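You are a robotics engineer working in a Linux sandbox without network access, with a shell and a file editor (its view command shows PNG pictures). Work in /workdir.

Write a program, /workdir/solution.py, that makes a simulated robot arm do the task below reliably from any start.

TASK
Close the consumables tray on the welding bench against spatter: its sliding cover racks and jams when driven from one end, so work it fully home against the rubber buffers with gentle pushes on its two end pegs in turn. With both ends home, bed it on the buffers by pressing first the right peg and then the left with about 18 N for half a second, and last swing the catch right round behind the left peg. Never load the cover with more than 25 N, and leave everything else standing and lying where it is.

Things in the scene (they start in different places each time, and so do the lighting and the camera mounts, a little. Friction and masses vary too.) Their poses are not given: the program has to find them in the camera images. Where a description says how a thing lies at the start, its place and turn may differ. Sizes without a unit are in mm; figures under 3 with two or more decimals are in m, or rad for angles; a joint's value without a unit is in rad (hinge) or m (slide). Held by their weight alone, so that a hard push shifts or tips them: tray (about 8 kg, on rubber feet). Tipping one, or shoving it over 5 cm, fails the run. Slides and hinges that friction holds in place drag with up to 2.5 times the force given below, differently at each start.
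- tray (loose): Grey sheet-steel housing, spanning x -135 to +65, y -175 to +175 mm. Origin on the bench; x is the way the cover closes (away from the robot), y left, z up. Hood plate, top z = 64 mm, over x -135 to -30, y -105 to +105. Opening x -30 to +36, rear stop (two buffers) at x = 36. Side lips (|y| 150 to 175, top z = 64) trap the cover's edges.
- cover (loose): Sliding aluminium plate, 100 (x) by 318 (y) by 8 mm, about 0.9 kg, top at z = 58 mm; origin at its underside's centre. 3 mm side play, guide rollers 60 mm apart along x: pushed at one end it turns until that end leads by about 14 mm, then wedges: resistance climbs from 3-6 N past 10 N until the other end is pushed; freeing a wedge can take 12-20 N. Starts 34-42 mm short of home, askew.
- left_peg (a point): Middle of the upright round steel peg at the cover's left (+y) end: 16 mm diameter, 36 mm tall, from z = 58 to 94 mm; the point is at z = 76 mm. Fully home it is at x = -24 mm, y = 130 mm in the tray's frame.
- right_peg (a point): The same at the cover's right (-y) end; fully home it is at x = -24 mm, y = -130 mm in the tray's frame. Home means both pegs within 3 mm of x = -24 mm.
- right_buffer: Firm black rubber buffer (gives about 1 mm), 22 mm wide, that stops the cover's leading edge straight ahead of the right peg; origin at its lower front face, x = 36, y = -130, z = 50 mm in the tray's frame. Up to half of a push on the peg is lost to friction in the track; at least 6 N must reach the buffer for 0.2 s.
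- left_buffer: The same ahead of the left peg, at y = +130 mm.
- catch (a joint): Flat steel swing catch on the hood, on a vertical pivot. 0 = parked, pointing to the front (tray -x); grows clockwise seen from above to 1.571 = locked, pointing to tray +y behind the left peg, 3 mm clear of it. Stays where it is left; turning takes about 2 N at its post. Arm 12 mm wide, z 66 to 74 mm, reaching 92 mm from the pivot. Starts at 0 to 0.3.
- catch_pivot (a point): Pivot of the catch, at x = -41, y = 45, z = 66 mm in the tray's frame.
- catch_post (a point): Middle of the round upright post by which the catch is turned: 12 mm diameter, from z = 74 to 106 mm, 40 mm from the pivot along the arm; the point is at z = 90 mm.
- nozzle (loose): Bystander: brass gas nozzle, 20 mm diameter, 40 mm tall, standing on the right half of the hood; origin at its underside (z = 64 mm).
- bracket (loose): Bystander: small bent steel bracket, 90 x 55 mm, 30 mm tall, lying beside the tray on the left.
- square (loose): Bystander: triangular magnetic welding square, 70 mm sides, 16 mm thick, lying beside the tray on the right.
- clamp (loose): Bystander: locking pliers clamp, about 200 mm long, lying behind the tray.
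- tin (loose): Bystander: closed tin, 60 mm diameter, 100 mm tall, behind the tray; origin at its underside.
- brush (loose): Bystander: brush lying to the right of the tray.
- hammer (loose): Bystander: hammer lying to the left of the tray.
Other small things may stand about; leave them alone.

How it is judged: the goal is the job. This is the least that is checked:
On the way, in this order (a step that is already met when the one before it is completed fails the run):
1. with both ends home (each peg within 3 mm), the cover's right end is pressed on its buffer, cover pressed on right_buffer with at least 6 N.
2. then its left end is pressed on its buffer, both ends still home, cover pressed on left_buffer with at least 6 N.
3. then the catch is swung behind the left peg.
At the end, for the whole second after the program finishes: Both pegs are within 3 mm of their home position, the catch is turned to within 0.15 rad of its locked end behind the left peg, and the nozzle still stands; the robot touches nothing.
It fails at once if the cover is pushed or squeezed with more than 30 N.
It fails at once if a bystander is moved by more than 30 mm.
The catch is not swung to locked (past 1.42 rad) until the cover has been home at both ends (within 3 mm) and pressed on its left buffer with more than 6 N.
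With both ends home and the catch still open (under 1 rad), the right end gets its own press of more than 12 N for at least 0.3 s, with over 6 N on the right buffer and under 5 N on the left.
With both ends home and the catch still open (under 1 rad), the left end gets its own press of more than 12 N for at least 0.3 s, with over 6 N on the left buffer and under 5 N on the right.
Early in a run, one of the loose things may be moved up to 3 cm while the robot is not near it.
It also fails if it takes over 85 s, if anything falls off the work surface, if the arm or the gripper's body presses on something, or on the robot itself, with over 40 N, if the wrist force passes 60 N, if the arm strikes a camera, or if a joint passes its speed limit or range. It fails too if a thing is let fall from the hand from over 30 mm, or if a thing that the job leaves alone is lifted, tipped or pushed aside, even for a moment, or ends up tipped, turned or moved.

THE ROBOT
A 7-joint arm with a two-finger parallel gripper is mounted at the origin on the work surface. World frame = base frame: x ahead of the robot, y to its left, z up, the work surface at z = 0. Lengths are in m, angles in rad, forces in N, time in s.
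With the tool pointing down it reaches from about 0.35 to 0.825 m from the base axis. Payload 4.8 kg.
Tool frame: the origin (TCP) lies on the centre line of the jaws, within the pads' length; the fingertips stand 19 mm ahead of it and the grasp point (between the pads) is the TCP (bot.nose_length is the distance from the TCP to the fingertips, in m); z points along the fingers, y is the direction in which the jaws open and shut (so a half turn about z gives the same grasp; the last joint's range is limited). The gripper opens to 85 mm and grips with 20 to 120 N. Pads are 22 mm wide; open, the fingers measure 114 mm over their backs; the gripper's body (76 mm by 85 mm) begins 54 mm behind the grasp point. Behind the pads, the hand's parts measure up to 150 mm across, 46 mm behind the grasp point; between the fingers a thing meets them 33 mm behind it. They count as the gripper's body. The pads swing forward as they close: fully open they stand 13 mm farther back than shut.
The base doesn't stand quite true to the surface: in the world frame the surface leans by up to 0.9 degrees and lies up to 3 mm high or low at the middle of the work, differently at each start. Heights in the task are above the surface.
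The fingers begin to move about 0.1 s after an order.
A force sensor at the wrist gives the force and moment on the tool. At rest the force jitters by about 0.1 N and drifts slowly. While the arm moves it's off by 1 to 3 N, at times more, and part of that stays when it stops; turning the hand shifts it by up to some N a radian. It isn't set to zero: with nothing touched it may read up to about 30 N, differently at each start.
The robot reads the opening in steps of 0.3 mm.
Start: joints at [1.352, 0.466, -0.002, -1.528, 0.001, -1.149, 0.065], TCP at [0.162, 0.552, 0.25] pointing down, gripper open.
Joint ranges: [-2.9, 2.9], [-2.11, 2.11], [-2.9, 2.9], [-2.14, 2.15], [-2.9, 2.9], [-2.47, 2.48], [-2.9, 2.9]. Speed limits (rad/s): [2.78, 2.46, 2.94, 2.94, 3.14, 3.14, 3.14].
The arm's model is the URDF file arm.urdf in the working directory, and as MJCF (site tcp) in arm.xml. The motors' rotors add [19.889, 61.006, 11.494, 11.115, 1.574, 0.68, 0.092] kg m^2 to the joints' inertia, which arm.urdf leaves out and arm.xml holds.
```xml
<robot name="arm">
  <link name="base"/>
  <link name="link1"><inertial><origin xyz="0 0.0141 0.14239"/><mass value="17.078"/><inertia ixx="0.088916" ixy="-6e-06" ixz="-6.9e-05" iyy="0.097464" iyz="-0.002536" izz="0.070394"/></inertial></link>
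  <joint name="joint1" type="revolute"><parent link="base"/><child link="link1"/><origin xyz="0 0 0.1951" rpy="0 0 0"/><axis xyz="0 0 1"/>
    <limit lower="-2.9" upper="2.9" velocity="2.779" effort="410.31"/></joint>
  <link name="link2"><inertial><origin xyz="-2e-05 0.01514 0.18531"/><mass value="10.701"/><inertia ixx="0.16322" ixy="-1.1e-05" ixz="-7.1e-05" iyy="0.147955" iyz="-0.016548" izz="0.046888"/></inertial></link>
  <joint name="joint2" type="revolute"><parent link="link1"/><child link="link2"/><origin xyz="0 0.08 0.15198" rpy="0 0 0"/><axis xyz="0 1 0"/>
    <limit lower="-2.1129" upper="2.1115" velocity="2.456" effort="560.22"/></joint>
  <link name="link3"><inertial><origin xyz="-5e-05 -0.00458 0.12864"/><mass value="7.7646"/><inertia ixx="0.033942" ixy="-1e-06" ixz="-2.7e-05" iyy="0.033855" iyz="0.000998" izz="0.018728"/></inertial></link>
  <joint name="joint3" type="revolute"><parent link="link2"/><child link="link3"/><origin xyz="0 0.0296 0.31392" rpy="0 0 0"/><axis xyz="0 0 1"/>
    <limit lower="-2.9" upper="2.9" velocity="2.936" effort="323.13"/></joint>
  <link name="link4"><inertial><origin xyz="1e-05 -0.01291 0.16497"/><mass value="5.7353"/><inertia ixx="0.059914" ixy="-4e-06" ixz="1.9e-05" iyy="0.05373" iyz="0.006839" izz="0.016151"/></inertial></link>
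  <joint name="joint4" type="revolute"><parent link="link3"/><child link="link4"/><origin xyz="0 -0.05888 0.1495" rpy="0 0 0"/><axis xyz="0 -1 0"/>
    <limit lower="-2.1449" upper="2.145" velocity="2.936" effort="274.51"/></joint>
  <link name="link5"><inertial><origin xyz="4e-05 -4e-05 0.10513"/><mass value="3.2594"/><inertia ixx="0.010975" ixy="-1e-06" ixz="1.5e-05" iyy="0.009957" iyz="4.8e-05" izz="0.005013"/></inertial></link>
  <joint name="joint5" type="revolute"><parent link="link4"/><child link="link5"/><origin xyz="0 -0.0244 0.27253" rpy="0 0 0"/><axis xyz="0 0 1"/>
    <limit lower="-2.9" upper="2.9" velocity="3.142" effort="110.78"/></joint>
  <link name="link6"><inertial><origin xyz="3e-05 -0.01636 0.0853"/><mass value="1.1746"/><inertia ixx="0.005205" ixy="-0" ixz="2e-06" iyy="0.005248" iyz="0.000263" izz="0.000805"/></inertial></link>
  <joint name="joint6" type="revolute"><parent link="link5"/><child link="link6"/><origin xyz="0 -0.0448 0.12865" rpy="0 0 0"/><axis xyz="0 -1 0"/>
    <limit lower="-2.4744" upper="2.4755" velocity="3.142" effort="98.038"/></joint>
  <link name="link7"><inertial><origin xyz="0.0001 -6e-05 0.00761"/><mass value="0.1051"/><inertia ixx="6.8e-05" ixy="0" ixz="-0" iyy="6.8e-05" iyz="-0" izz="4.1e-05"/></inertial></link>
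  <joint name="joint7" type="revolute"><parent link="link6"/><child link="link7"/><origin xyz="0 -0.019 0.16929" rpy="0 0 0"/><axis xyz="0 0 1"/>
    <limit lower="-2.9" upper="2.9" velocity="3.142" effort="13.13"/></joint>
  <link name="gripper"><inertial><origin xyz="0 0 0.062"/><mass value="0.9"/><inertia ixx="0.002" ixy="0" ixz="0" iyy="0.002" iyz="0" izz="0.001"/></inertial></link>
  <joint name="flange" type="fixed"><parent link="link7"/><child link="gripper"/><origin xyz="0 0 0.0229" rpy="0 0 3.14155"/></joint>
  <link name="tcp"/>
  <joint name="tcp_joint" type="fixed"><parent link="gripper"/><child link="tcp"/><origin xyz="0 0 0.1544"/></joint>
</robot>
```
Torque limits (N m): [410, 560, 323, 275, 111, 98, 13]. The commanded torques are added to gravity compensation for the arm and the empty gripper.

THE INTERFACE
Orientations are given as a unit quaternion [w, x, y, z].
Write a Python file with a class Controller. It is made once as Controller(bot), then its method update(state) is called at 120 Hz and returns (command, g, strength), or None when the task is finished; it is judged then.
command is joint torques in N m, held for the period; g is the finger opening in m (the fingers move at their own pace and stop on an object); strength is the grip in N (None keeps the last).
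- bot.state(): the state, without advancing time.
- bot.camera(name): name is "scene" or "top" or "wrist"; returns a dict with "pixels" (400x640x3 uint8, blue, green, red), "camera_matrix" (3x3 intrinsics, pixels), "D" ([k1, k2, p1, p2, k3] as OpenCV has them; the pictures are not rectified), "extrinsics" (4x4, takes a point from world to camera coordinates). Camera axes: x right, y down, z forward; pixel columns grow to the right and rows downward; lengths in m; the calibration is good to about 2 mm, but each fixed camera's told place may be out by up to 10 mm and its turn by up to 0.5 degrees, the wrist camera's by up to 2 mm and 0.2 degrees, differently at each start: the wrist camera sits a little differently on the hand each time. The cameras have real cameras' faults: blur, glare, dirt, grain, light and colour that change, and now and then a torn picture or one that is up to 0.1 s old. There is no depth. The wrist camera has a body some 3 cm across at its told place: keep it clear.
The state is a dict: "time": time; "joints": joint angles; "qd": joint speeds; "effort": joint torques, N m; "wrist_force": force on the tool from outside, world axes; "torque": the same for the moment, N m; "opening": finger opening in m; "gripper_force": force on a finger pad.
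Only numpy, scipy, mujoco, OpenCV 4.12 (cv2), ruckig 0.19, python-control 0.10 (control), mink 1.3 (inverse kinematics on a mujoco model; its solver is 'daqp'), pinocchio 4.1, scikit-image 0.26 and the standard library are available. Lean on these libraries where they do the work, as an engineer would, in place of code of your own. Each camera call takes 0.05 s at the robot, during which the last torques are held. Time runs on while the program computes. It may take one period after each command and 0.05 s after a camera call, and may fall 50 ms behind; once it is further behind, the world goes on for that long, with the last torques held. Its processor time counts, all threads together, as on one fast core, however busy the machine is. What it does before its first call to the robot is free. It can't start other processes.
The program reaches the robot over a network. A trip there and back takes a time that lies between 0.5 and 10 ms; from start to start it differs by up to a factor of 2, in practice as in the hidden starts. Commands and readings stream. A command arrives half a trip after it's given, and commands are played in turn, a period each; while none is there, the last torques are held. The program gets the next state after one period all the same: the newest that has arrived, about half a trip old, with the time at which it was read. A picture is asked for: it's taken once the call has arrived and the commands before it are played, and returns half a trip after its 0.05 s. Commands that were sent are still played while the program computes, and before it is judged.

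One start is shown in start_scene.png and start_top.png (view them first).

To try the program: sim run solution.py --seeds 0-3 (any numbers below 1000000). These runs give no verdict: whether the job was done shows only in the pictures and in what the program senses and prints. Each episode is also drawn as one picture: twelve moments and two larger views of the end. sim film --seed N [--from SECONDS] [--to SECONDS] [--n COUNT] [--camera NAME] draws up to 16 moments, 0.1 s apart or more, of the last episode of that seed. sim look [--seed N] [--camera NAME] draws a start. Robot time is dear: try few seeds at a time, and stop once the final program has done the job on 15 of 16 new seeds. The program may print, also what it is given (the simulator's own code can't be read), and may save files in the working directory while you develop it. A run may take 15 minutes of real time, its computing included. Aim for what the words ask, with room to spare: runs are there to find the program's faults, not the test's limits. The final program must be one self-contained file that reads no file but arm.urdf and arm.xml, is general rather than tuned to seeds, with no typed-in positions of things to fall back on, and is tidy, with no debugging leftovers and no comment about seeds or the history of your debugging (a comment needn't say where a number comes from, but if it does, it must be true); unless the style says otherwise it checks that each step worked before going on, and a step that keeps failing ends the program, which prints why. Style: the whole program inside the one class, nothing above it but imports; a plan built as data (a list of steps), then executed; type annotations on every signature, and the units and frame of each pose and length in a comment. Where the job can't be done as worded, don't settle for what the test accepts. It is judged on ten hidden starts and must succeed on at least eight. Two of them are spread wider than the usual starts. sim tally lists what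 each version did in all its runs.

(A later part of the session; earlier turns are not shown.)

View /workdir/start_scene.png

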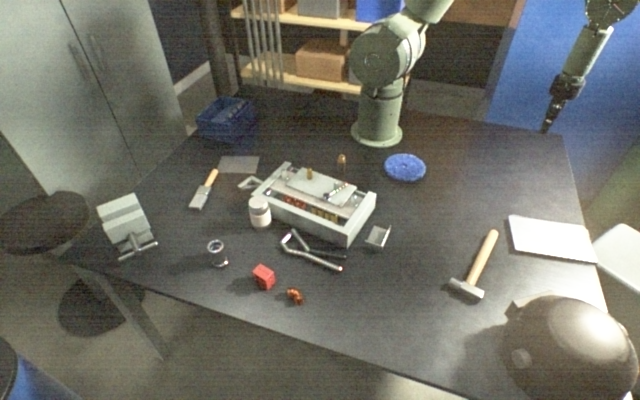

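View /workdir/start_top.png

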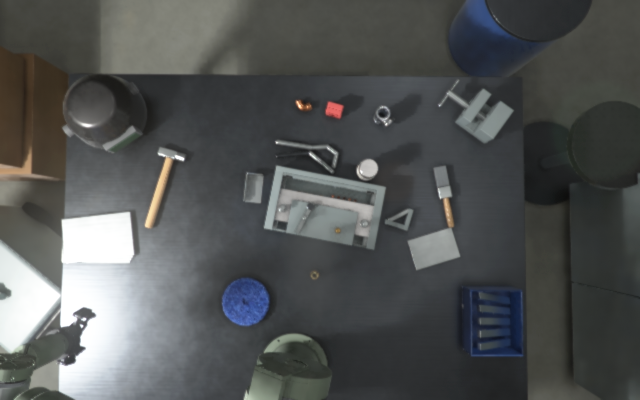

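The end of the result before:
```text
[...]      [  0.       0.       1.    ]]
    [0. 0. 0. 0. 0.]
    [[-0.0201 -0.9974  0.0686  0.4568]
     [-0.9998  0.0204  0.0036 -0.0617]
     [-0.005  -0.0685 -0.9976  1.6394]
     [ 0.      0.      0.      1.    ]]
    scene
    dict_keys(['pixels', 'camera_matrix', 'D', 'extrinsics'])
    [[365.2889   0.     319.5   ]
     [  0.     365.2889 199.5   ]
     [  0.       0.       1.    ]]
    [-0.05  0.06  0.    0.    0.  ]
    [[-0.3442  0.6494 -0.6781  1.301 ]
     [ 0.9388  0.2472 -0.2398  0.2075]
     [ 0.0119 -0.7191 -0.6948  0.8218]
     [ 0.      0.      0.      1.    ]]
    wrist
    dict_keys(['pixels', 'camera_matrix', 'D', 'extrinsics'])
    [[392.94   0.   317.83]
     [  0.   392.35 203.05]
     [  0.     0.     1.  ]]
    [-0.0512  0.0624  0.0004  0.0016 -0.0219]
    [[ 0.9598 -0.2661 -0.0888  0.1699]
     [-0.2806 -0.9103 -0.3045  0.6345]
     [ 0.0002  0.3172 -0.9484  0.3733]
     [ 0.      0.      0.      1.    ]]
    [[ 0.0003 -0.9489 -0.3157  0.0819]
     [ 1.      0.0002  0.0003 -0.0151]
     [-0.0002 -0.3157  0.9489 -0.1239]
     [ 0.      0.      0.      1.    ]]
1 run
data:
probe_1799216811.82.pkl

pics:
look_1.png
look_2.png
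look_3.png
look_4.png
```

```bash
cd /workdir; cat > dev/collect.py <<'E'
import numpy as np, mujoco, pickle, time, cv2, mink, ruckig
from scipy.spatial.transform import Rotation as Rot
class Controller:
    DT=1/120
    def __init__(s,bot):
        s.bot=bot; s.m=mujoco.MjModel.from_xml_path('arm.xml'); s.m.opt.gravity[:]=0; s.d=mujoco.MjData(s.m)
        s.cfg=mink.Configuration(s.m); s.task=mink.FrameTask('tcp','site',1.,1.); s.post=mink.PostureTask(s.m,[0,0,.01,0,0,0,0])
        s.post.set_target(np.zeros(7)); s.lim=[mink.ConfigurationLimit(s.m)]
        s.gen=s.run(); s.log=[]; s.shots=[]; s.ref=None; s.I=np.zeros(7); s.vq=np.zeros(7); s.hold=False
    def update(s,st):
        s.st=st; d=s.d; d.qpos[:]=st['joints']; d.qvel[:]=st['qd']; mujoco.mj_forward(s.m,d)
        if s.ref is None:
            R=d.site_xmat[0].reshape(3,3); s.ref=np.r_[d.site_xpos[0],np.arctan2(R[1,0],R[0,0])]; s.cfg.update(st['joints'])
            s.task.set_target(s.target()); s.cfg.integrate_inplace(mink.solve_ik(s.cfg,[s.task],s.DT,'daqp',1e-8),s.DT)
        try: next(s.gen)
        except StopIteration:
            pickle.dump((s.log,s.shots),open(f'data/c_{time.time():.0f}.pkl','wb')); return None
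        s.task.set_target(s.target()); q0=s.cfg.q
        v=mink.solve_ik(s.cfg,[s.task,s.post],s.DT,'daqp',1e-8,limits=s.lim); s.cfg.integrate_inplace(v,s.DT)
        a=(v-s.vq)/s.DT; s.vq=v
        M=np.zeros((7,7)); mujoco.mj_fullM(s.m,M,d.qM) if hasattr(d,'qM') else mujoco.mj_fullM(s.m,d,M)
        e=q0-st['joints']; w=22.
        s.I+=e*s.DT*w**2*4
        tau=M@(a+w*w*e+1.7*w*(v-st['qd'])+s.I)+d.qfrc_bias
        s.log.append(np.r_[st['time'],st['joints'],st['qd'],q0,v,tau,st['wrist_force'],d.site_xpos[0],s.ref,st['opening']])
        return tau,0.,20.
    def target(s):
        R=Rot.from_euler('xz',[np.pi,s.ref[3]]).as_matrix()
        return mink.SE3.from_rotation_and_translation(mink.SO3.from_matrix(R),s.ref[:3])
    def move(s,g,v=.5):
        o=ruckig.Ruckig(4); i=ruckig.InputParameter(4); i.current_position=s.ref; i.target_position=g
        i.max_velocity=[v,v,v,1.5]; i.max_acceleration=[1.5,1.5,1.5,5]; i.max_jerk=[12,12,12,40]; i.synchronization=ruckig.Synchronization.Phase
        t=ruckig.Trajectory(4); o.calculate(i,t)
        for x in np.arange(s.DT,t.duration+s.DT,s.DT): s.ref=np.array(t.at_time(x)[0]); yield
    def wait(s,t):
        for _ in range(int(t*120)): yield
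    def shot(s,n,tag):
        c=s.bot.camera(n); c['tag']=tag; c['q']=s.st['joints']; s.shots.append(c); return c
    def run(s):
        yield
        c=s.shot('top','top'); yield
        res=.003; xs=np.arange(.2,.95,res); ys=np.arange(-.55,.55,res)
        X,Y=np.meshgrid(xs,ys,indexing='ij'); P=np.stack([X,Y,0*X+.064],-1)@c['extrinsics'][:3,:3].T+c['extrinsics'][:3,3]
        uv=(P/P[...,2:])@c['camera_matrix'].T
        g=np.log(cv2.remap(cv2.cvtColor(c['pixels'],6).astype('f4'),uv[...,0].astype('f4'),uv[...,1].astype('f4'),1)+15)
        g=cv2.GaussianBlur(g,(0,0),.8); gx,gy=np.gradient(g); z=(gx+1j*gy)**2; z=z/(abs(z)+.04**2)
        F=cv2.GaussianBlur(np.dstack([z.real,z.imag]).astype('f4'),(0,0),.8); yield
        E=np.array([[65,-175,65,175],[-135,175,65,175],[-135,-175,65,-175],[-135,-105,-135,105],[-135,150,40,150],[-135,-150,40,-150],[-135,105,-30,105],[-135,-105,-30,-105],[-30,-105,-30,105],[-135,150,-135,175],[-135,-150,-135,-175]])*1e-3
        best=[]
        for yaw in np.arange(-.8,.81,.04):
            T=np.zeros((151,151,2),'f4'); R=np.array([[np.cos(yaw),-np.sin(yaw)],[np.sin(yaw),np.cos(yaw)]])
            for e in E:
                a,b=R@e[:2]/res+75,R@e[2:]/res+75; an=2*np.arctan2(*(b-a)[::-1])
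                cv2.line(T,(int(round(a[1])),int(round(a[0]))),(int(round(b[1])),int(round(b[0]))),(-np.cos(an),-np.sin(an)))
            S=cv2.matchTemplate(F,T,cv2.TM_CCORR)/(T**2).sum(); i,j=np.unravel_index(S.argmax(),S.shape)
            best.append((S[i,j],xs[i+75],ys[j+75],yaw)); yield
        print(max(best), np.round([b[0] for b in best],2)); _,x,y,yaw=max(best)
        R=np.array([[np.cos(yaw),-np.sin(yaw)],[np.sin(yaw),np.cos(yaw)]])
        def P(a,b,z,w=0): return np.r_[np.array([x,y])+R@[a,b],z,yaw+w]
        for tag,p in [('survey',P(-.05,0,.27)),('right',P(-.09,-.13,.15)),('left',P(-.09,.13,.15)),('catch',P(-.08,.02,.15,1.5))]:
            yield from s.move(p); yield from s.wait(.4); s.shot('wrist',tag); yield from s.wait(.1)
            if tag=='left':
                yield from s.move(P(-.07,.13,.15),.015); yield from s.wait(.3)
E
sim run dev/collect.py --seeds 1-2; ls data pics
```

```text
seed 1: stopped at 0.00 s: the program stopped with an error, or used up its computing time (0.0 s)
  peaks (forces smoothed over 0.04 s; joint_speed as a share of its limit): {'wrist_N': 0.0, 'joint_speed': 0.0}
  printed:
    Traceback (most recent call last):
      File "/workdir/dev/collect.py", line 21, in update
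        M=np.zeros((7,7)); mujoco.mj_fullM(s.m,M,d.qM) if hasattr(d,'qM') else mujoco.mj_fullM(s.m,d,M)
                           ~~~~~~~~~~~~~~~^^^^^^^^^^^^
    TypeError: mj_fullM(): incompatible function arguments. The following argument types are supported:
        1. (m: mujoco._structs.MjModel, d: mujoco._structs.MjData, dst: typing.Annotated[numpy.typing.NDArray[numpy.float64], "[m, n]", "flags.writeable", "flags.c_contiguous"]) -> None
    
    Invoked with: <mujoco._structs.MjModel object at 0x7fecff722a70>, array([[0., 0., 0., 0., 0., 0., 0.],
           [0., 0., 0., 0., 0., 0., 0.],
           [0., 0., 0., 0., 0., 0., 0.],
           [0., 0., 0., 0., 0., 0., 0.],
           [0., 0., 0., 0., 0., 0., 0.],
           [0., 0., 0., 0., 0., 0., 0.],
           [0., 0., 0., 0., 0., 0., 0.]]), array([ 2.31568371e+01,  6.65279923e+01, -5.97242600e-01,  1.27998854e+01,
            4.49779817e-01,  1.67754574e+00,  1.23270173e+01,  3.27066109e-02,
           -1.14258342e+00,  1.48302918e-03,  1.64810273e+00, -6.35914949e-02,
            1.59139179e-01,  6.63684009e-02,  1.77102273e-01,  7.57302756e-01,
           -9.08166058e-03,  1.34427440e-01,  4.55832528e-02,  9.60184778e-03,
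            1.28865938e-02,  9.33410014e-02, -9.93209293e-07,  4.28391029e-04,
           -2.74052560e-06, -9.26117451e-04, -2.87959047e-07, -1.03495897e-03])
seed 2: stopped at 0.00 s: the program stopped with an error, or used up its computing time (0.0 s)
  peaks (forces smoothed over 0.04 s; joint_speed as a share of its limit): {'wrist_N': 0.0, 'joint_speed': 0.0}
  printed:
    Traceback (most recent call last):
      File "/workdir/dev/collect.py", line 21, in update
        M=np.zeros((7,7)); mujoco.mj_fullM(s.m,M,d.qM) if hasattr(d,'qM') else mujoco.mj_fullM(s.m,d,M)
                           ~~~~~~~~~~~~~~~^^^^^^^^^^^^
    TypeError: mj_fullM(): incompatible function arguments. The following argument types are supported:
        1. (m: mujoco._structs.MjModel, d: mujoco._structs.MjData, dst: typing.Annotated[numpy.typing.NDArray[numpy.float64], "[m, n]", "flags.writeable", "flags.c_contiguous"]) -> None
    
    Invoked with: <mujoco._structs.MjModel object at 0x7eff86260f70>, array([[0., 0., 0., 0., 0., 0., 0.],
           [0., 0., 0., 0., 0., 0., 0.],
           [0., 0., 0., 0., 0., 0., 0.],
           [0., 0., 0., 0., 0., 0., 0.],
           [0., 0., 0., 0., 0., 0., 0.],
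           [0., 0., 0., 0., 0., 0., 0.],
           [0., 0., 0., 0., 0., 0., 0.]]), array([ 2.31569777e+01,  6.65281232e+01, -5.97251191e-01,  1.27999056e+01,
            4.49772542e-01,  1.67760195e+00,  1.23270233e+01,  3.26957782e-02,
           -1.14265184e+00,  1.47926100e-03,  1.64810107e+00, -6.35980386e-02,
            1.59139424e-01,  6.63762873e-02,  1.77104406e-01,  7.57302756e-01,
           -9.08225801e-03,  1.34430427e-01,  4.55869042e-02,  9.59380376e-03,
            1.28924875e-02,  9.33410014e-02, -9.93166767e-07,  4.28419077e-04,
           -2.70435902e-06, -9.26087142e-04, -3.16012289e-07, -1.03495884e-03])
2 run
data:
probe_1799216811.82.pkl

pics:
look_1.png
look_2.png
look_3.png
look_4.png
```

```bash
cd /workdir; sed -i "s/mujoco.mj_fullM(s.m,M,d.qM) if hasattr(d,'qM') else //" dev/collect.py; sim run dev/collect.py --seeds 1; ls data pics
```

```text
seed 1: ran (10.32 s)
  peaks (forces smoothed over 0.04 s; joint_speed as a share of its limit): {'wrist_N': 4.83, 'joint_speed': 0.55}
  printed:
    (np.float32(0.60493), np.float64(0.5750000000000004), np.float64(-0.006999999999999562), np.float64(0.24000000000000088)) [0.13 0.12 0.12 0.1  0.1  0.09 0.1  0.1  0.09 0.09 0.09 0.1  0.1  0.11
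     0.13 0.14 0.17 0.18 0.17 0.17 0.2  0.23 0.25 0.32 0.44 0.59 0.6  0.48
     0.33 0.26 0.22 0.19 0.16 0.16 0.16 0.15 0.14 0.13 0.12 0.12 0.12]
seed 1 drawn, picture: /workdir/pics/film_4_1.png
1 run
data:
c_1799216985.pkl
probe_1799216811.82.pkl

pics:
film_4_1.png
look_1.png
look_2.png
look_3.png
look_4.png
```

```bash
cd /workdir; python -c "
import matplotlib; print(matplotlib.__version__)"; cat > dev/show.py <<'E'
import cv2,numpy as np,pickle,sys
log,sh=pickle.load(open(sys.argv[1],'rb'))
a=[s['pixels'] for s in sh[1:]]
cv2.imwrite('/tmp/a.png',cv2.resize(np.vstack([np.hstack(a[:2]),np.hstack(a[2:4])]),None,fx=1.5,fy=1.5,interpolation=cv2.INTER_CUBIC))
L=np.array(log); np.set_printoptions(precision=2,suppress=True,linewidth=200)
for r in L[::14]: print('%.2f'%r[0],(r[39:42]-r[42:45])*1e3,r[36:39],(r[15:22]-r[1:8])*1e3,r[29:36])
E
python dev/show.py data/c_*.pkl
```

View /tmp/a.png

View /workdir/pics/film_4_1.png

```text
3.11.2
0.00 [0. 0. 0.] [  2.06 -12.64  -5.8 ] [ 0.4  -0.93 -0.47 -1.52  0.11  2.13 -0.07] [-536.51 -650.07  425.57 -140.57  -29.03    1.93    1.37]
0.17 [-2.42  1.1   0.12] [ 1.48 -9.23 -3.62] [ 30.5    9.3  -44.09   9.11  13.92   2.27 -14.09] [-10.97 -46.84   4.71  10.74   5.74   1.34  -0.86]
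0.28 [ 2.8  -2.76 -0.35] [  2.67 -12.94  -5.65] [-16.09  -5.34  22.85  -3.16  -0.5    2.21  -8.3 ] [-42.98 -29.01  37.42  15.13   6.57   1.83  -0.71]
0.40 [ 2.56 -2.65 -0.32] [  2.26 -12.69  -5.49] [-17.86  -5.9   25.32  -3.97  -2.44   2.22  -3.73] [-36.37 -45.5   23.89  14.46   7.16   2.17  -0.71]
0.52 [1.14 0.11 0.93] [  0.87 -10.1   -5.02] [-11.86  -4.28  16.37  -6.66  -2.42   3.8   -1.46] [ -64.26 -162.21    8.87  -66.5     6.19    4.36   -0.63]
0.63 [-0.97  0.88  1.81] [  0.27 -11.13  -7.6 ] [-5.79 -1.95  8.31 -7.09 -2.38 10.14  3.98] [ -80.89 -168.3     6.33  -71.57    5.23    6.81   -0.23]
0.75 [-2.59  2.98  1.43] [  1.97 -10.12  -9.74] [-2.8  -1.02  3.8  -5.65 -2.41  8.47 11.49] [-105.64 -137.83    7.17  -63.63    4.27    6.21    0.14]
0.87 [-3.27  4.59  0.85] [  1.02 -12.    -7.86] [-1.74 -0.94  1.78 -4.28 -2.4   5.17 10.72] [-66.43  10.22  12.49 -24.58   3.68   5.71  -0.14]
0.98 [-3.52  5.14  0.15] [  3.25 -13.51  -6.05] [-1.79 -1.04  0.72 -2.54 -2.39  2.18 -5.2 ] [-69.34  25.87  12.91 -17.43   2.82   5.52  -1.01]
1.10 [-3.56  4.96 -0.35] [ -1.42 -12.32  -6.03] [ -1.34  -0.55   0.31  -0.47  -2.39   0.19 -11.1 ] [-65.61  53.16  13.56  -9.7    1.89   5.43  -0.95]
1.22 [-3.58  4.85 -0.69] [  1.27 -12.09  -6.78] [-1.04 -0.17  0.12  0.96 -2.37 -1.12 -8.  ] [-58.77  67.78  13.34  -2.5    0.94   4.79  -0.88]
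1.33 [-3.62  4.81 -1.71] [  3.67 -12.58  -4.34] [-0.78  0.58  0.01  4.8  -2.42 -6.26 -4.61] [-46.65 135.61  13.41  53.9   -0.18   1.76  -0.83]
1.45 [-1.79  5.7  -2.34] [  4.61 -10.49  -7.03] [ -0.58   1.91  -0.1    8.28  -2.42 -16.67  -2.32] [-36.45 138.84  12.76  58.24  -1.02  -5.32  -0.76]
1.57 [ 1.62  6.28 -1.79] [  0.98 -10.91  -6.57] [ -0.3    1.55  -0.04   6.42  -2.38 -23.24  -0.84] [-19.6  115.57  13.13  57.34  -1.73  -7.41  -0.69]
1.68 [ 0.9   4.58 -1.27] [  1.43 -13.68  -5.55] [ -0.12   1.1   -0.     4.39  -2.39 -15.77   0.21] [ 49.87 -22.77  16.78  23.97  -2.11  -6.45  -0.64]
1.80 [ 0.18  2.69 -0.61] [  0.76 -12.41  -3.59] [ 0.06  1.13 -0.04  2.74 -2.35 -8.11  1.05] [ 42.24 -67.21  16.69   6.69  -2.92  -5.88  -0.68]
1.92 [ 0.36  0.8  -0.03] [  2.33 -13.81  -4.9 ] [ 0.87  0.72 -0.05  0.69 -2.4  -3.01  1.32] [ 26.18 -59.13  15.71   0.36  -3.86  -5.5   -0.7 ]
2.03 [0.6  0.07 0.32] [  1.43 -12.32  -5.64] [ 1.42  0.07 -0.09 -1.16 -2.39 -0.32  1.2 ] [-21.67  31.56  12.94  21.15  -5.14  -5.69  -0.69]
2.15 [ 0.52 -0.08  0.21] [  1.38 -12.47  -5.85] [ 1.7  -0.49 -0.06 -1.67 -2.43  0.52  1.24] [-14.91  27.98  13.1   20.1   -6.04  -5.69  -0.66]
2.27 [ 0.49 -0.09  0.22] [  1.4  -12.63  -5.75] [ 1.73 -0.44 -0.07 -1.62 -2.42  0.57  1.27] [-5.99 23.71 13.7  15.48 -6.78 -5.66 -0.64]
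2.38 [ 0.48 -0.09  0.23] [  1.45 -12.62  -5.81] [ 1.7  -0.46 -0.05 -1.67 -2.41  0.65  1.24] [ 2.88 17.21 13.93 10.88 -7.65 -5.59 -0.61]
2.55 [ 0.52 -0.1   0.24] [  1.38 -12.59  -5.79] [ 1.75 -0.47 -0.07 -1.71 -2.41  0.61  1.24] [11.52  8.77 14.08  6.31 -8.45 -5.54 -0.59]
2.67 [0.26 1.45 1.74] [  2.16 -10.81  -3.34] [-0.18  0.03 -0.1  -3.78 -2.37  4.75 -0.82] [-84.27 108.46   7.56 -50.02  -9.11   1.38  -0.99]
2.78 [-5.78  2.7   3.6 ] [  0.82 -10.85  -1.33] [-1.21  0.03 -0.14 -4.96 -0.05 24.71 -2.06] [-96.8  154.58   7.37 -47.41  -7.6   10.43  -1.1 ]
2.90 [-5.64  3.9   4.04] [  0.27 -11.48  -4.9 ] [-1.23 -0.09 -0.03 -3.86  0.55 23.19 -2.91] [-51.12 128.57  10.35 -20.97  -7.58   8.3   -0.97]
3.02 [-3.3   3.91  3.34] [  1.17 -14.19  -7.9 ] [-1.51  0.23 -0.06 -2.4   0.52 14.7  -3.12] [10.52 -8.96 13.03 -9.58 -7.15  5.9  -0.71]
3.13 [-1.38  2.33  1.9 ] [  0.08 -14.13  -6.3 ] [-1.49  0.88 -0.09 -0.7   0.58  6.63 -1.62] [  34.46 -101.88   13.86  -16.22   -6.81    4.63   -0.55]
3.25 [-0.25  0.38  0.43] [  1.68 -12.65  -7.07] [-0.5   0.79 -0.1   0.44  0.53  0.72  0.67] [  4.19 -29.69  12.44 -20.92  -6.73   4.98  -0.62]
3.37 [ 0.23 -0.52 -0.24] [  1.19 -12.77  -6.  ] [ 0.72 -0.17 -0.12  0.52  0.52 -1.96  2.17] [-18.41  27.03  11.16 -21.83  -6.67   5.56  -0.7 ]
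3.48 [ 0.16 -0.63 -0.45] [  1.39 -12.55  -5.75] [ 0.93 -0.54 -0.13  0.57  0.54 -2.14  2.19] [-18.08  26.83  10.53 -20.    -6.46   5.42  -0.66]
3.60 [ 0.21 -0.65 -0.41] [  1.39 -12.53  -5.82] [ 0.95 -0.5  -0.12  0.52  0.54 -2.18  2.19] [-13.02  20.75  10.76 -18.84  -6.26   5.06  -0.62]
3.77 [ 0.19 -0.66 -0.4 ] [  1.33 -12.53  -5.81] [ 0.93 -0.47 -0.08  0.54  0.55 -2.17  2.17] [ -7.66  13.02  10.98 -16.91  -6.     4.71  -0.57]
3.88 [ 0.24 -0.67 -0.42] [  1.47 -12.56  -5.75] [ 0.93 -0.52 -0.14  0.5   0.53 -2.18  2.27] [ 17.04 -23.92  11.64 -24.69  -5.68   4.49  -0.44]
4.00 [-0.41 -2.33 -0.47] [  0.81 -14.07  -6.81] [ 2.33 -1.25 -0.01 -0.55  0.57  1.16 11.93] [  91.47 -127.     16.73  -52.98   -4.94    6.89    1.03]
4.12 [ 0.02 -3.37 -0.08] [  2.85 -14.66  -4.81] [ 1.59 -0.82 -0.06 -1.08  0.57  2.59 23.13] [  98.12 -102.58   16.29  -52.31   -4.71    6.44    1.25]
4.23 [ 0.94 -4.58  0.22] [  2.63 -14.54  -7.4 ] [ 1.24 -0.6  -0.09 -1.69  0.51  2.37 17.28] [ 90.62 -42.86  15.09 -36.35  -4.78   6.12   1.2 ]
4.35 [ 1.3  -4.98  0.16] [  3.77 -14.08  -3.93] [ 1.44 -0.7  -0.06 -1.63  0.53  1.64 10.86] [ 52.65   8.3   12.7  -18.33  -4.81   5.79   1.06]
4.47 [ 1.13 -4.39 -0.03] [  1.68 -10.95  -6.04] [ 1.65 -0.51 -0.14 -0.67  0.47  0.42  6.29] [-17.45  30.01   8.07  -8.6   -4.99   5.51   0.74]
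4.58 [ 0.54 -2.94 -0.19] [  2.06 -12.55  -4.36] [ 1.51 -0.14 -0.13  0.5   0.51 -0.56  2.68] [-37.46  -1.64   7.1  -15.26  -4.87   5.57   0.58]
4.70 [-0.09 -1.02 -0.24] [  2.1  -12.4   -6.76] [ 0.4   0.16 -0.13  1.15  0.5  -0.93 -0.71] [-45.79 -21.4    6.05 -20.1   -4.79   5.61   0.47]
4.82 [-0.34  0.12 -0.2 ] [  1.43 -12.41  -5.82] [-0.67  0.21 -0.08  1.11  0.58 -0.86 -2.8 ] [ 20.59 -31.28   9.7  -20.    -4.16   5.62   0.7 ]
4.93 [-0.42  0.49 -0.21] [  1.41 -12.67  -5.68] [-1.45  0.19 -0.1   1.11  0.56 -0.87 -3.27] [ 18.47 -28.39   9.26 -16.76  -4.06   5.5    0.67]
5.05 [-0.46  0.5  -0.22] [  1.42 -12.67  -5.69] [-1.47  0.2  -0.12  1.16  0.52 -0.87 -3.27] [ 10.6  -25.74   8.77 -13.35  -3.92   5.39   0.6 ]
5.17 [-0.42  0.47 -0.19] [  1.41 -12.65  -5.77] [-1.42  0.25 -0.08  1.11  0.52 -0.86 -3.25] [  3.66 -19.81   8.38 -11.    -3.79   5.26   0.53]
5.33 [-0.42  0.49 -0.19] [  1.4  -12.61  -5.76] [-1.49  0.23 -0.06  1.11  0.53 -0.87 -3.27] [ -3.86 -17.88   7.81  -7.5   -3.65   5.15   0.46]
5.45 [-1.26  0.26 -0.41] [  1.53 -12.7   -5.85] [-1.5   0.84 -0.07  2.85  0.52 -1.51 -3.34] [-13.4   32.01   8.14  25.91  -3.63   4.77   0.39]
5.57 [-1.68  0.24 -0.69] [  2.38 -12.38  -5.34] [-1.68  1.42 -0.09  4.76  0.52 -3.41 -3.53] [-23.53  39.65   7.13  26.14  -3.5    3.65   0.3 ]
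5.68 [-0.21  0.57 -0.49] [  1.34 -12.44  -6.36] [-1.4   0.86 -0.11  3.16  0.48 -5.21 -3.72] [-21.49  30.29   6.56  23.61  -3.26   2.19   0.22]
5.80 [ 1.35  0.64 -0.22] [  1.49 -12.65  -5.89] [-0.69  0.47 -0.04  1.62  0.51 -7.14 -3.91] [-20.57  33.01   6.7   23.24  -3.01   0.4    0.13]
5.92 [ 2.47  0.82 -0.1 ] [  0.81 -12.26  -6.23] [-0.3   0.19 -0.1   0.77  0.5  -9.01 -4.1 ] [-20.94  33.77   5.85  23.06  -2.8   -1.66   0.04]
6.03 [ 3.33  0.98 -0.02] [  1.2  -13.16  -5.25] [ -0.14   0.12  -0.08   0.41   0.54 -10.92  -4.3 ] [-22.08  34.62   5.76  23.12  -2.55  -4.07  -0.06]
6.15 [ 4.    1.13 -0.03] [  1.48 -12.46  -6.  ] [ -0.01   0.04  -0.11   0.33   0.51 -12.82  -4.5 ] [-20.81  31.35   5.34  23.51  -2.3   -6.78  -0.17]
6.27 [ 3.04  0.84 -0.04] [  1.1  -12.63  -5.63] [-0.03 -0.02 -0.1   0.22  0.53 -9.77 -4.68] [-20.93  32.09   5.12  23.68  -2.14  -5.86  -0.27]
6.38 [ 1.44  0.35 -0.03] [  0.88 -12.55  -6.  ] [ 0.02 -0.03 -0.1   0.13  0.5  -4.8  -4.89] [-20.96  31.87   4.71  23.91  -2.03  -5.67  -0.38]
6.50 [ 0.58  0.09 -0.01] [  1.35 -12.94  -6.1 ] [ 0.   -0.03 -0.07  0.04  0.5  -2.06 -5.08] [-21.58  31.37   4.87  23.51  -1.81  -5.75  -0.49]
6.62 [ 0.19 -0.01  0.01] [  1.22 -12.43  -6.12] [-0.   -0.03 -0.09 -0.02  0.5  -0.77 -5.24] [-21.21  31.27   4.62  23.45  -1.6   -5.74  -0.61]
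6.73 [ 0.13 -0.06  0.03] [  1.2  -12.86  -5.59] [ 0.    0.03 -0.09  0.03  0.56 -0.25 -5.37] [-20.99  23.13   4.01  21.06  -1.35  -5.71  -0.72]
6.85 [ 0.03 -0.08  0.02] [  1.31 -12.54  -5.77] [-0.02  0.01 -0.07  0.03  0.51  0.02 -5.37] [-21.89  34.57   3.91  23.54  -1.25  -5.7   -0.84]
6.97 [ 0.03 -0.04  0.02] [  1.09 -12.46  -5.5 ] [-0.01  0.02 -0.13  0.02  0.49  0.04 -3.52] [-21.14  32.97   3.5   23.61  -1.05  -5.72  -0.71]
7.08 [ 0.03 -0.04  0.03] [  1.3  -12.4   -5.55] [-0.03  0.01 -0.07 -0.01  0.49  0.09 -0.39] [-29.02  33.19   3.12  22.63  -0.93  -5.73  -0.91]
7.20 [0.11 0.23 0.02] [  0.46 -11.73  -6.44] [ 0.09 -0.17 -0.11 -0.29  0.47  0.16  0.12] [-39.05  16.92   2.01  18.24  -0.8   -5.64  -1.38]
7.32 [ 0.38  0.7  -0.  ] [  0.5  -13.66  -6.04] [ 0.02 -0.82 -0.09 -1.29  0.48  0.55 -2.15] [-40.59 -12.63   1.18   9.08  -0.56  -5.57  -1.59]
7.43 [0.72 1.14 0.01] [  1.79 -12.69  -5.04] [-0.15 -1.46 -0.15 -2.39  0.49  0.99 -4.92] [-29.85 -42.     1.39   0.1   -0.3   -5.41  -1.32]
7.55 [0.87 1.22 0.25] [  0.64 -14.12  -5.57] [-0.33 -1.13 -0.07 -2.63  0.48  1.15 -5.93] [-26.06 -30.07   1.8   -5.07  -0.03  -5.35  -1.22]
7.67 [0.71 1.15 0.34] [  1.09 -15.81  -5.99] [-0.3  -0.56 -0.08 -2.03  0.48  0.87 -3.89] [-26.63 -22.03   1.58  -4.13   0.12  -5.35  -1.2 ]
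7.78 [0.19 0.94 0.33] [  1.31 -14.58  -4.09] [-0.13  0.35 -0.11 -0.49  0.55  0.24 -1.97] [-25.82  16.53   1.26   4.68   0.37  -5.46  -1.19]
7.90 [-0.81  0.73  0.09] [  1.44 -12.57  -5.1 ] [ 0.02  1.38 -0.11  2.03  0.52 -0.76 -0.9 ] [-25.45  42.2    1.96  25.27   0.44  -5.68  -1.2 ]
8.02 [-1.08  0.69 -0.35] [  1.02 -10.62  -4.03] [ 0.01  1.11 -0.06  3.11  0.52 -2.09 -0.34] [-25.94  34.96   1.78  25.81   0.63  -6.5   -1.19]
8.13 [-0.46  0.67 -0.32] [  2.97 -12.51  -5.78] [ 0.03  0.53 -0.09  2.02  0.53 -2.2  -0.14] [-12.19  28.69   1.78  22.65   0.91  -5.85  -0.73]
8.25 [-0.64  0.36 -0.17] [  1.04 -12.3   -6.  ] [-0.06  0.25 -0.1   1.06  0.54  0.03  0.7 ] [-6.92 24.4   2.33 21.16  1.16 -5.66 -0.45]
8.37 [-0.41 -0.02 -0.05] [  1.97 -12.56  -5.36] [ 0.06  0.13 -0.12  0.44  0.53  0.55  3.6 ] [-8.75 25.1   1.69 21.12  1.35 -5.64 -0.37]
8.48 [-0.17 -0.21  0.01] [  2.34 -12.08  -6.05] [ 0.24  0.04 -0.08  0.09  0.49  0.45  5.84] [-20.18  30.17   0.82  22.22   1.43  -5.67  -0.7 ]
8.60 [-0.09 -0.29  0.05] [  2.19 -12.13  -5.84] [ 0.36  0.01 -0.08 -0.06  0.57  0.48  6.08] [-19.76  32.69   0.86  22.19   1.66  -5.56  -0.59]
8.72 [-0.12 -0.25  0.02] [  2.21 -12.22  -5.83] [ 0.32 -0.01 -0.1  -0.01  0.55  0.47  6.05] [-18.55  31.38   0.56  22.36   1.87  -5.48  -0.47]
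8.83 [-0.1  -0.31  0.04] [  2.2  -12.2   -5.71] [ 0.35  0.   -0.02 -0.04  0.55  0.47  6.13] [-16.65  32.05   0.73  22.24   2.08  -5.4   -0.34]
9.01 [-0.09 -0.23  0.06] [  2.17 -12.25  -5.76] [ 0.29  0.05 -0.12 -0.04  0.57  0.47  6.1 ] [-15.87  31.97   0.01  21.87   2.27  -5.32  -0.21]
```

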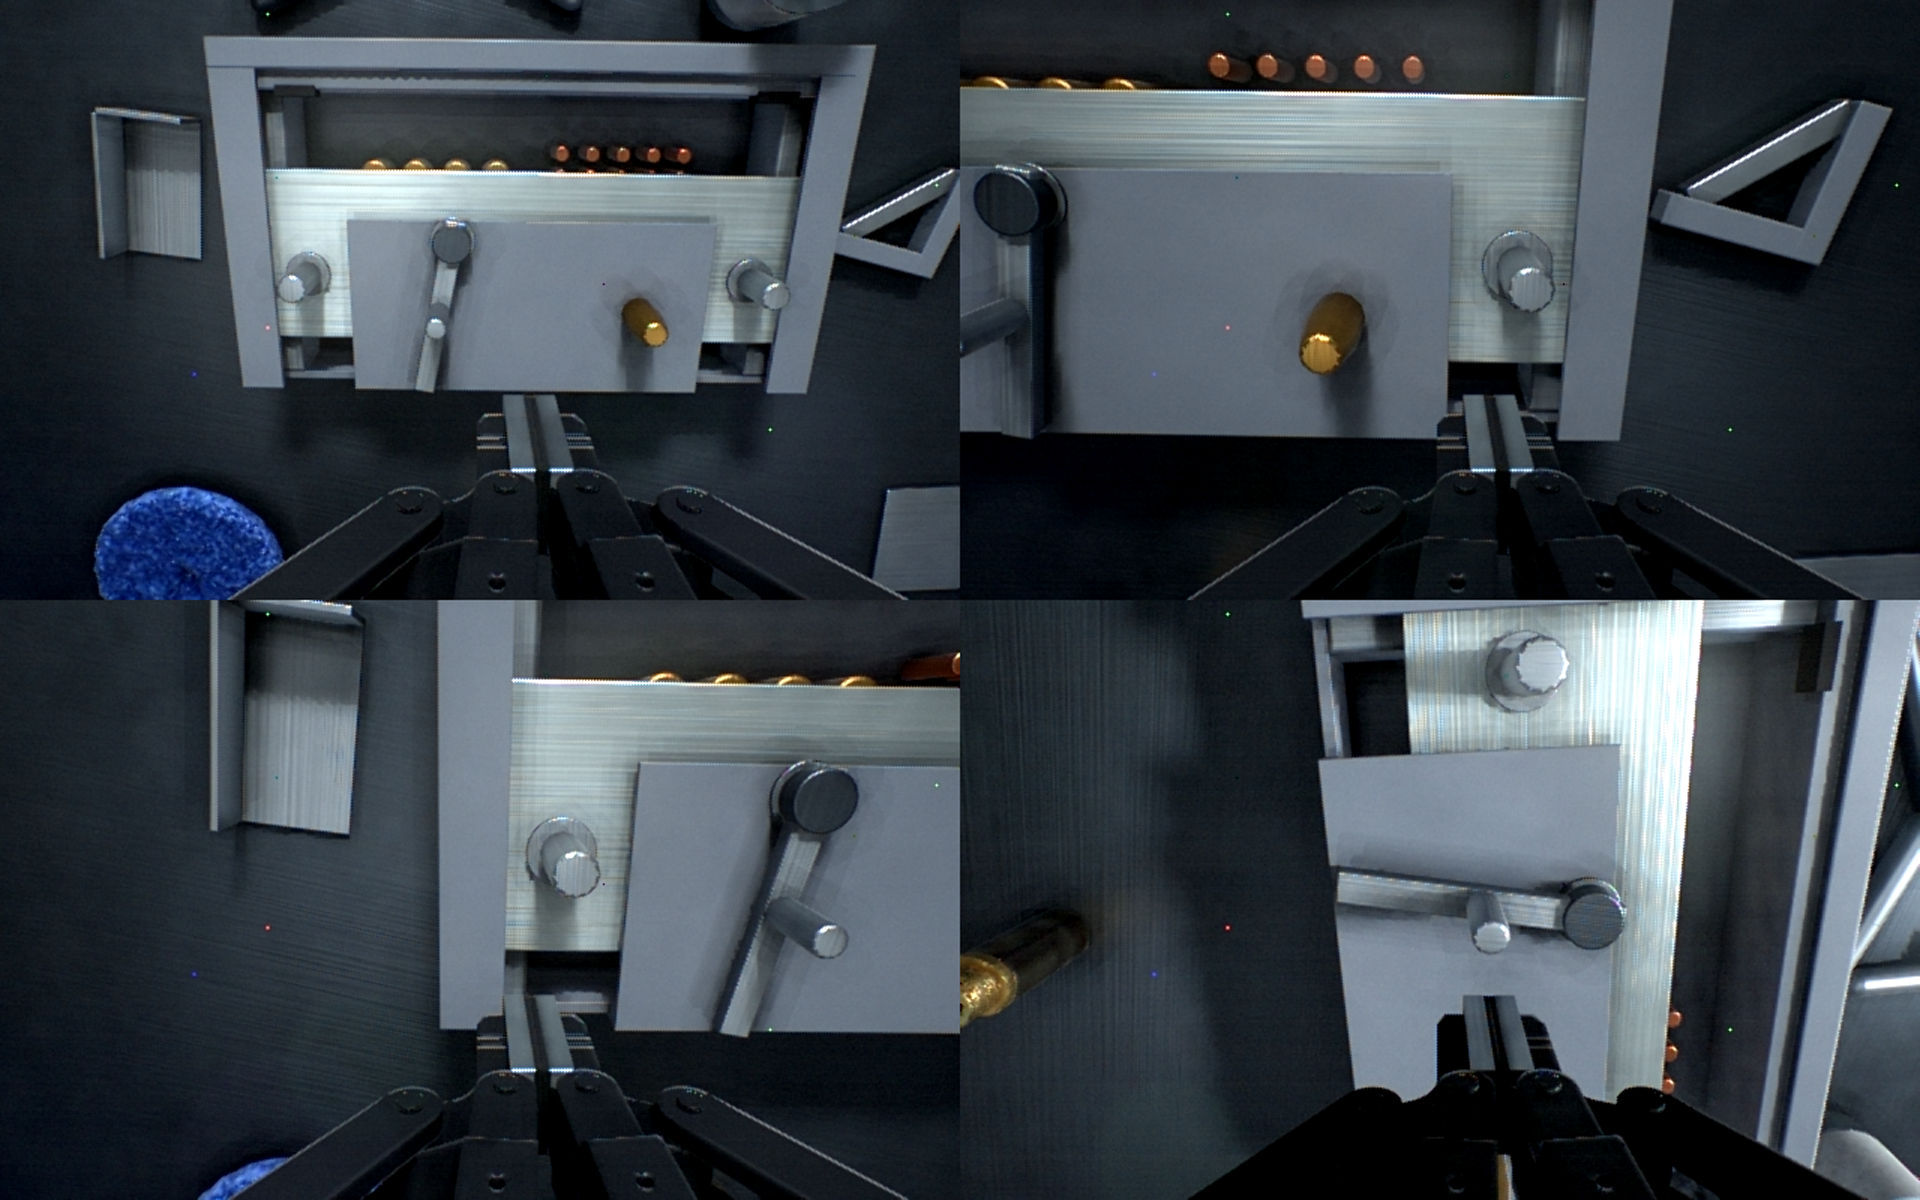

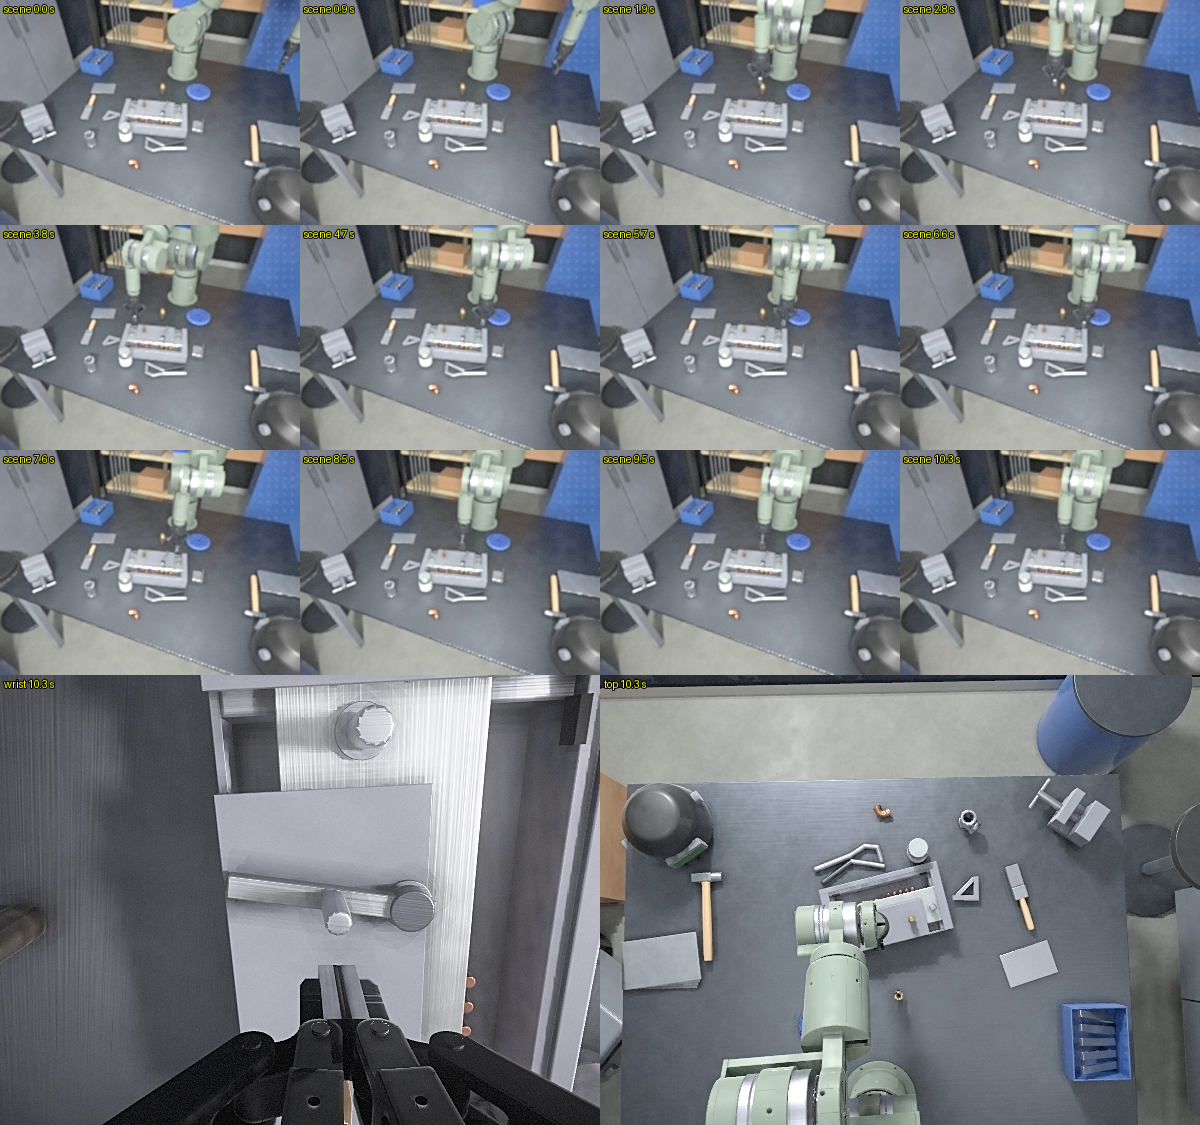

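```bash
cd /workdir; cat > dev/fric.py <<'E'
import numpy as np,pickle,sys,mujoco,matplotlib; matplotlib.use('Agg'); import matplotlib.pyplot as plt
from scipy.signal import savgol_filter as sg
log,sh=pickle.load(open(sys.argv[1],'rb')); L=np.array(log)[60:]
m=mujoco.MjModel.from_xml_path('arm.xml'); m.opt.gravity[:]=0; d=mujoco.MjData(m)
qd=L[:,8:15]; qdd=sg(qd,9,2,deriv=1,delta=1/120,axis=0); T=[]
for r,a in zip(L,qdd):
    d.qpos[:]=r[1:8]; d.qvel[:]=r[8:15]; d.qacc[:]=a; mujoco.mj_inverse(m,d); T.append(d.qfrc_inverse.copy())
T=np.array(T); tau=sg(L[:,29:36],9,2,axis=0)
for k in range(5):
    f=tau[:len(T)-k]-T[k:]; v=qd[k:]; o=[]
    for j in (0,1,3,5,6):
        s=abs(v[:,j])>.01; A=np.c_[np.sign(v[s,j]),v[s,j],np.ones(s.sum()),qdd[k:][s,j]]; c=np.linalg.lstsq(A,f[s,j],rcond=None)[0]; o.append((np.round(c,2).tolist(),round(float(np.std(A@c-f[s,j])),2)))
    print(k,o)
k=2;f=tau[:len(T)-k]-T[k:]; v=qd[k:]
fig,ax=plt.subplots(2,4,figsize=(18,8))
for j in range(7): ax.flat[j].plot(v[:,j],f[:,j],'.',ms=2); ax.flat[j].grid()
ax.flat[7].plot(np.diff(L[:,0]))
plt.savefig('/tmp/a.png')
print(L[:5,0]*120)
E
python dev/fric.py data/c_*.pkl; python -c "import mink;print([a for a in dir(mink) if a[0].isupper()])"
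```

View /tmp/a.png

```text
0 [([22.28, 18.4, 0.13, 0.06], 1.37), ([32.89, 25.81, -0.4, 0.43], 2.37), ([22.62, 25.59, -0.06, 0.17], 0.89), ([5.75, 2.48, 0.02, 0.02], 0.09), ([0.72, 0.27, 0.0, 0.0], 0.01)]
1 [([20.97, 21.3, 0.09, -0.08], 1.22), ([30.62, 43.07, 0.29, 0.35], 2.24), ([22.22, 28.56, 0.09, 0.02], 0.62), ([5.73, 2.78, -0.01, 0.01], 0.07), ([0.71, 0.29, 0.0, -0.0], 0.01)]
2 [([19.56, 24.28, 0.02, -0.31], 3.13), ([28.21, 60.66, 1.07, -0.06], 5.03), ([21.74, 31.66, 0.25, -0.2], 1.19), ([5.69, 3.1, -0.04, -0.02], 0.14), ([0.71, 0.3, 0.0, -0.0], 0.02)]
3 [([18.06, 27.31, -0.08, -0.64], 5.19), ([25.65, 78.54, 1.9, -0.8], 8.08), ([21.18, 34.9, 0.44, -0.5], 2.08), ([5.65, 3.45, -0.07, -0.06], 0.26), ([0.7, 0.31, 0.0, -0.01], 0.04)]
4 [([16.47, 30.4, -0.21, -1.05], 7.27), ([22.93, 96.68, 2.77, -1.86], 11.08), ([20.54, 38.23, 0.64, -0.89], 3.06), ([5.59, 3.81, -0.1, -0.11], 0.39), ([0.69, 0.33, 0.0, -0.01], 0.05)]
[66.    66.996 68.004 69.    69.996]
['AxisAlignTask', 'CollisionAvoidanceLimit', 'ComTask', 'Configuration', 'ConfigurationLimit', 'Constraint', 'DampingTask', 'DofFreezingTask', 'EqualityConstraintTask', 'FRAME_TO_ENUM', 'FRAME_TO_JAC_FUNC', 'FRAME_TO_POS_ATTR', 'FRAME_TO_XMAT_ATTR', 'FrameTask', 'FreeJointVelocityLimit', 'IntegrationTimestepNotSet', 'InvalidConstraint', 'InvalidDamping', 'InvalidFrame', 'InvalidGain', 'InvalidKeyframe', 'InvalidMocapBody', 'InvalidTarget', 'KineticEnergyRegularizationTask', 'Limit', 'LimitDefinitionError', 'LookAtTask', 'MatrixLieGroup', 'MinkError', 'NoSolutionFound', 'NotWithinConfigurationLimits', 'Objective', 'PostureTask', 'RelativeFrameTask', 'SE3', 'SO3', 'SUPPORTED_FRAMES', 'TargetNotSet', 'Task', 'TaskDefinitionError', 'UnsupportedFrame', 'VelocityLimit']
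```

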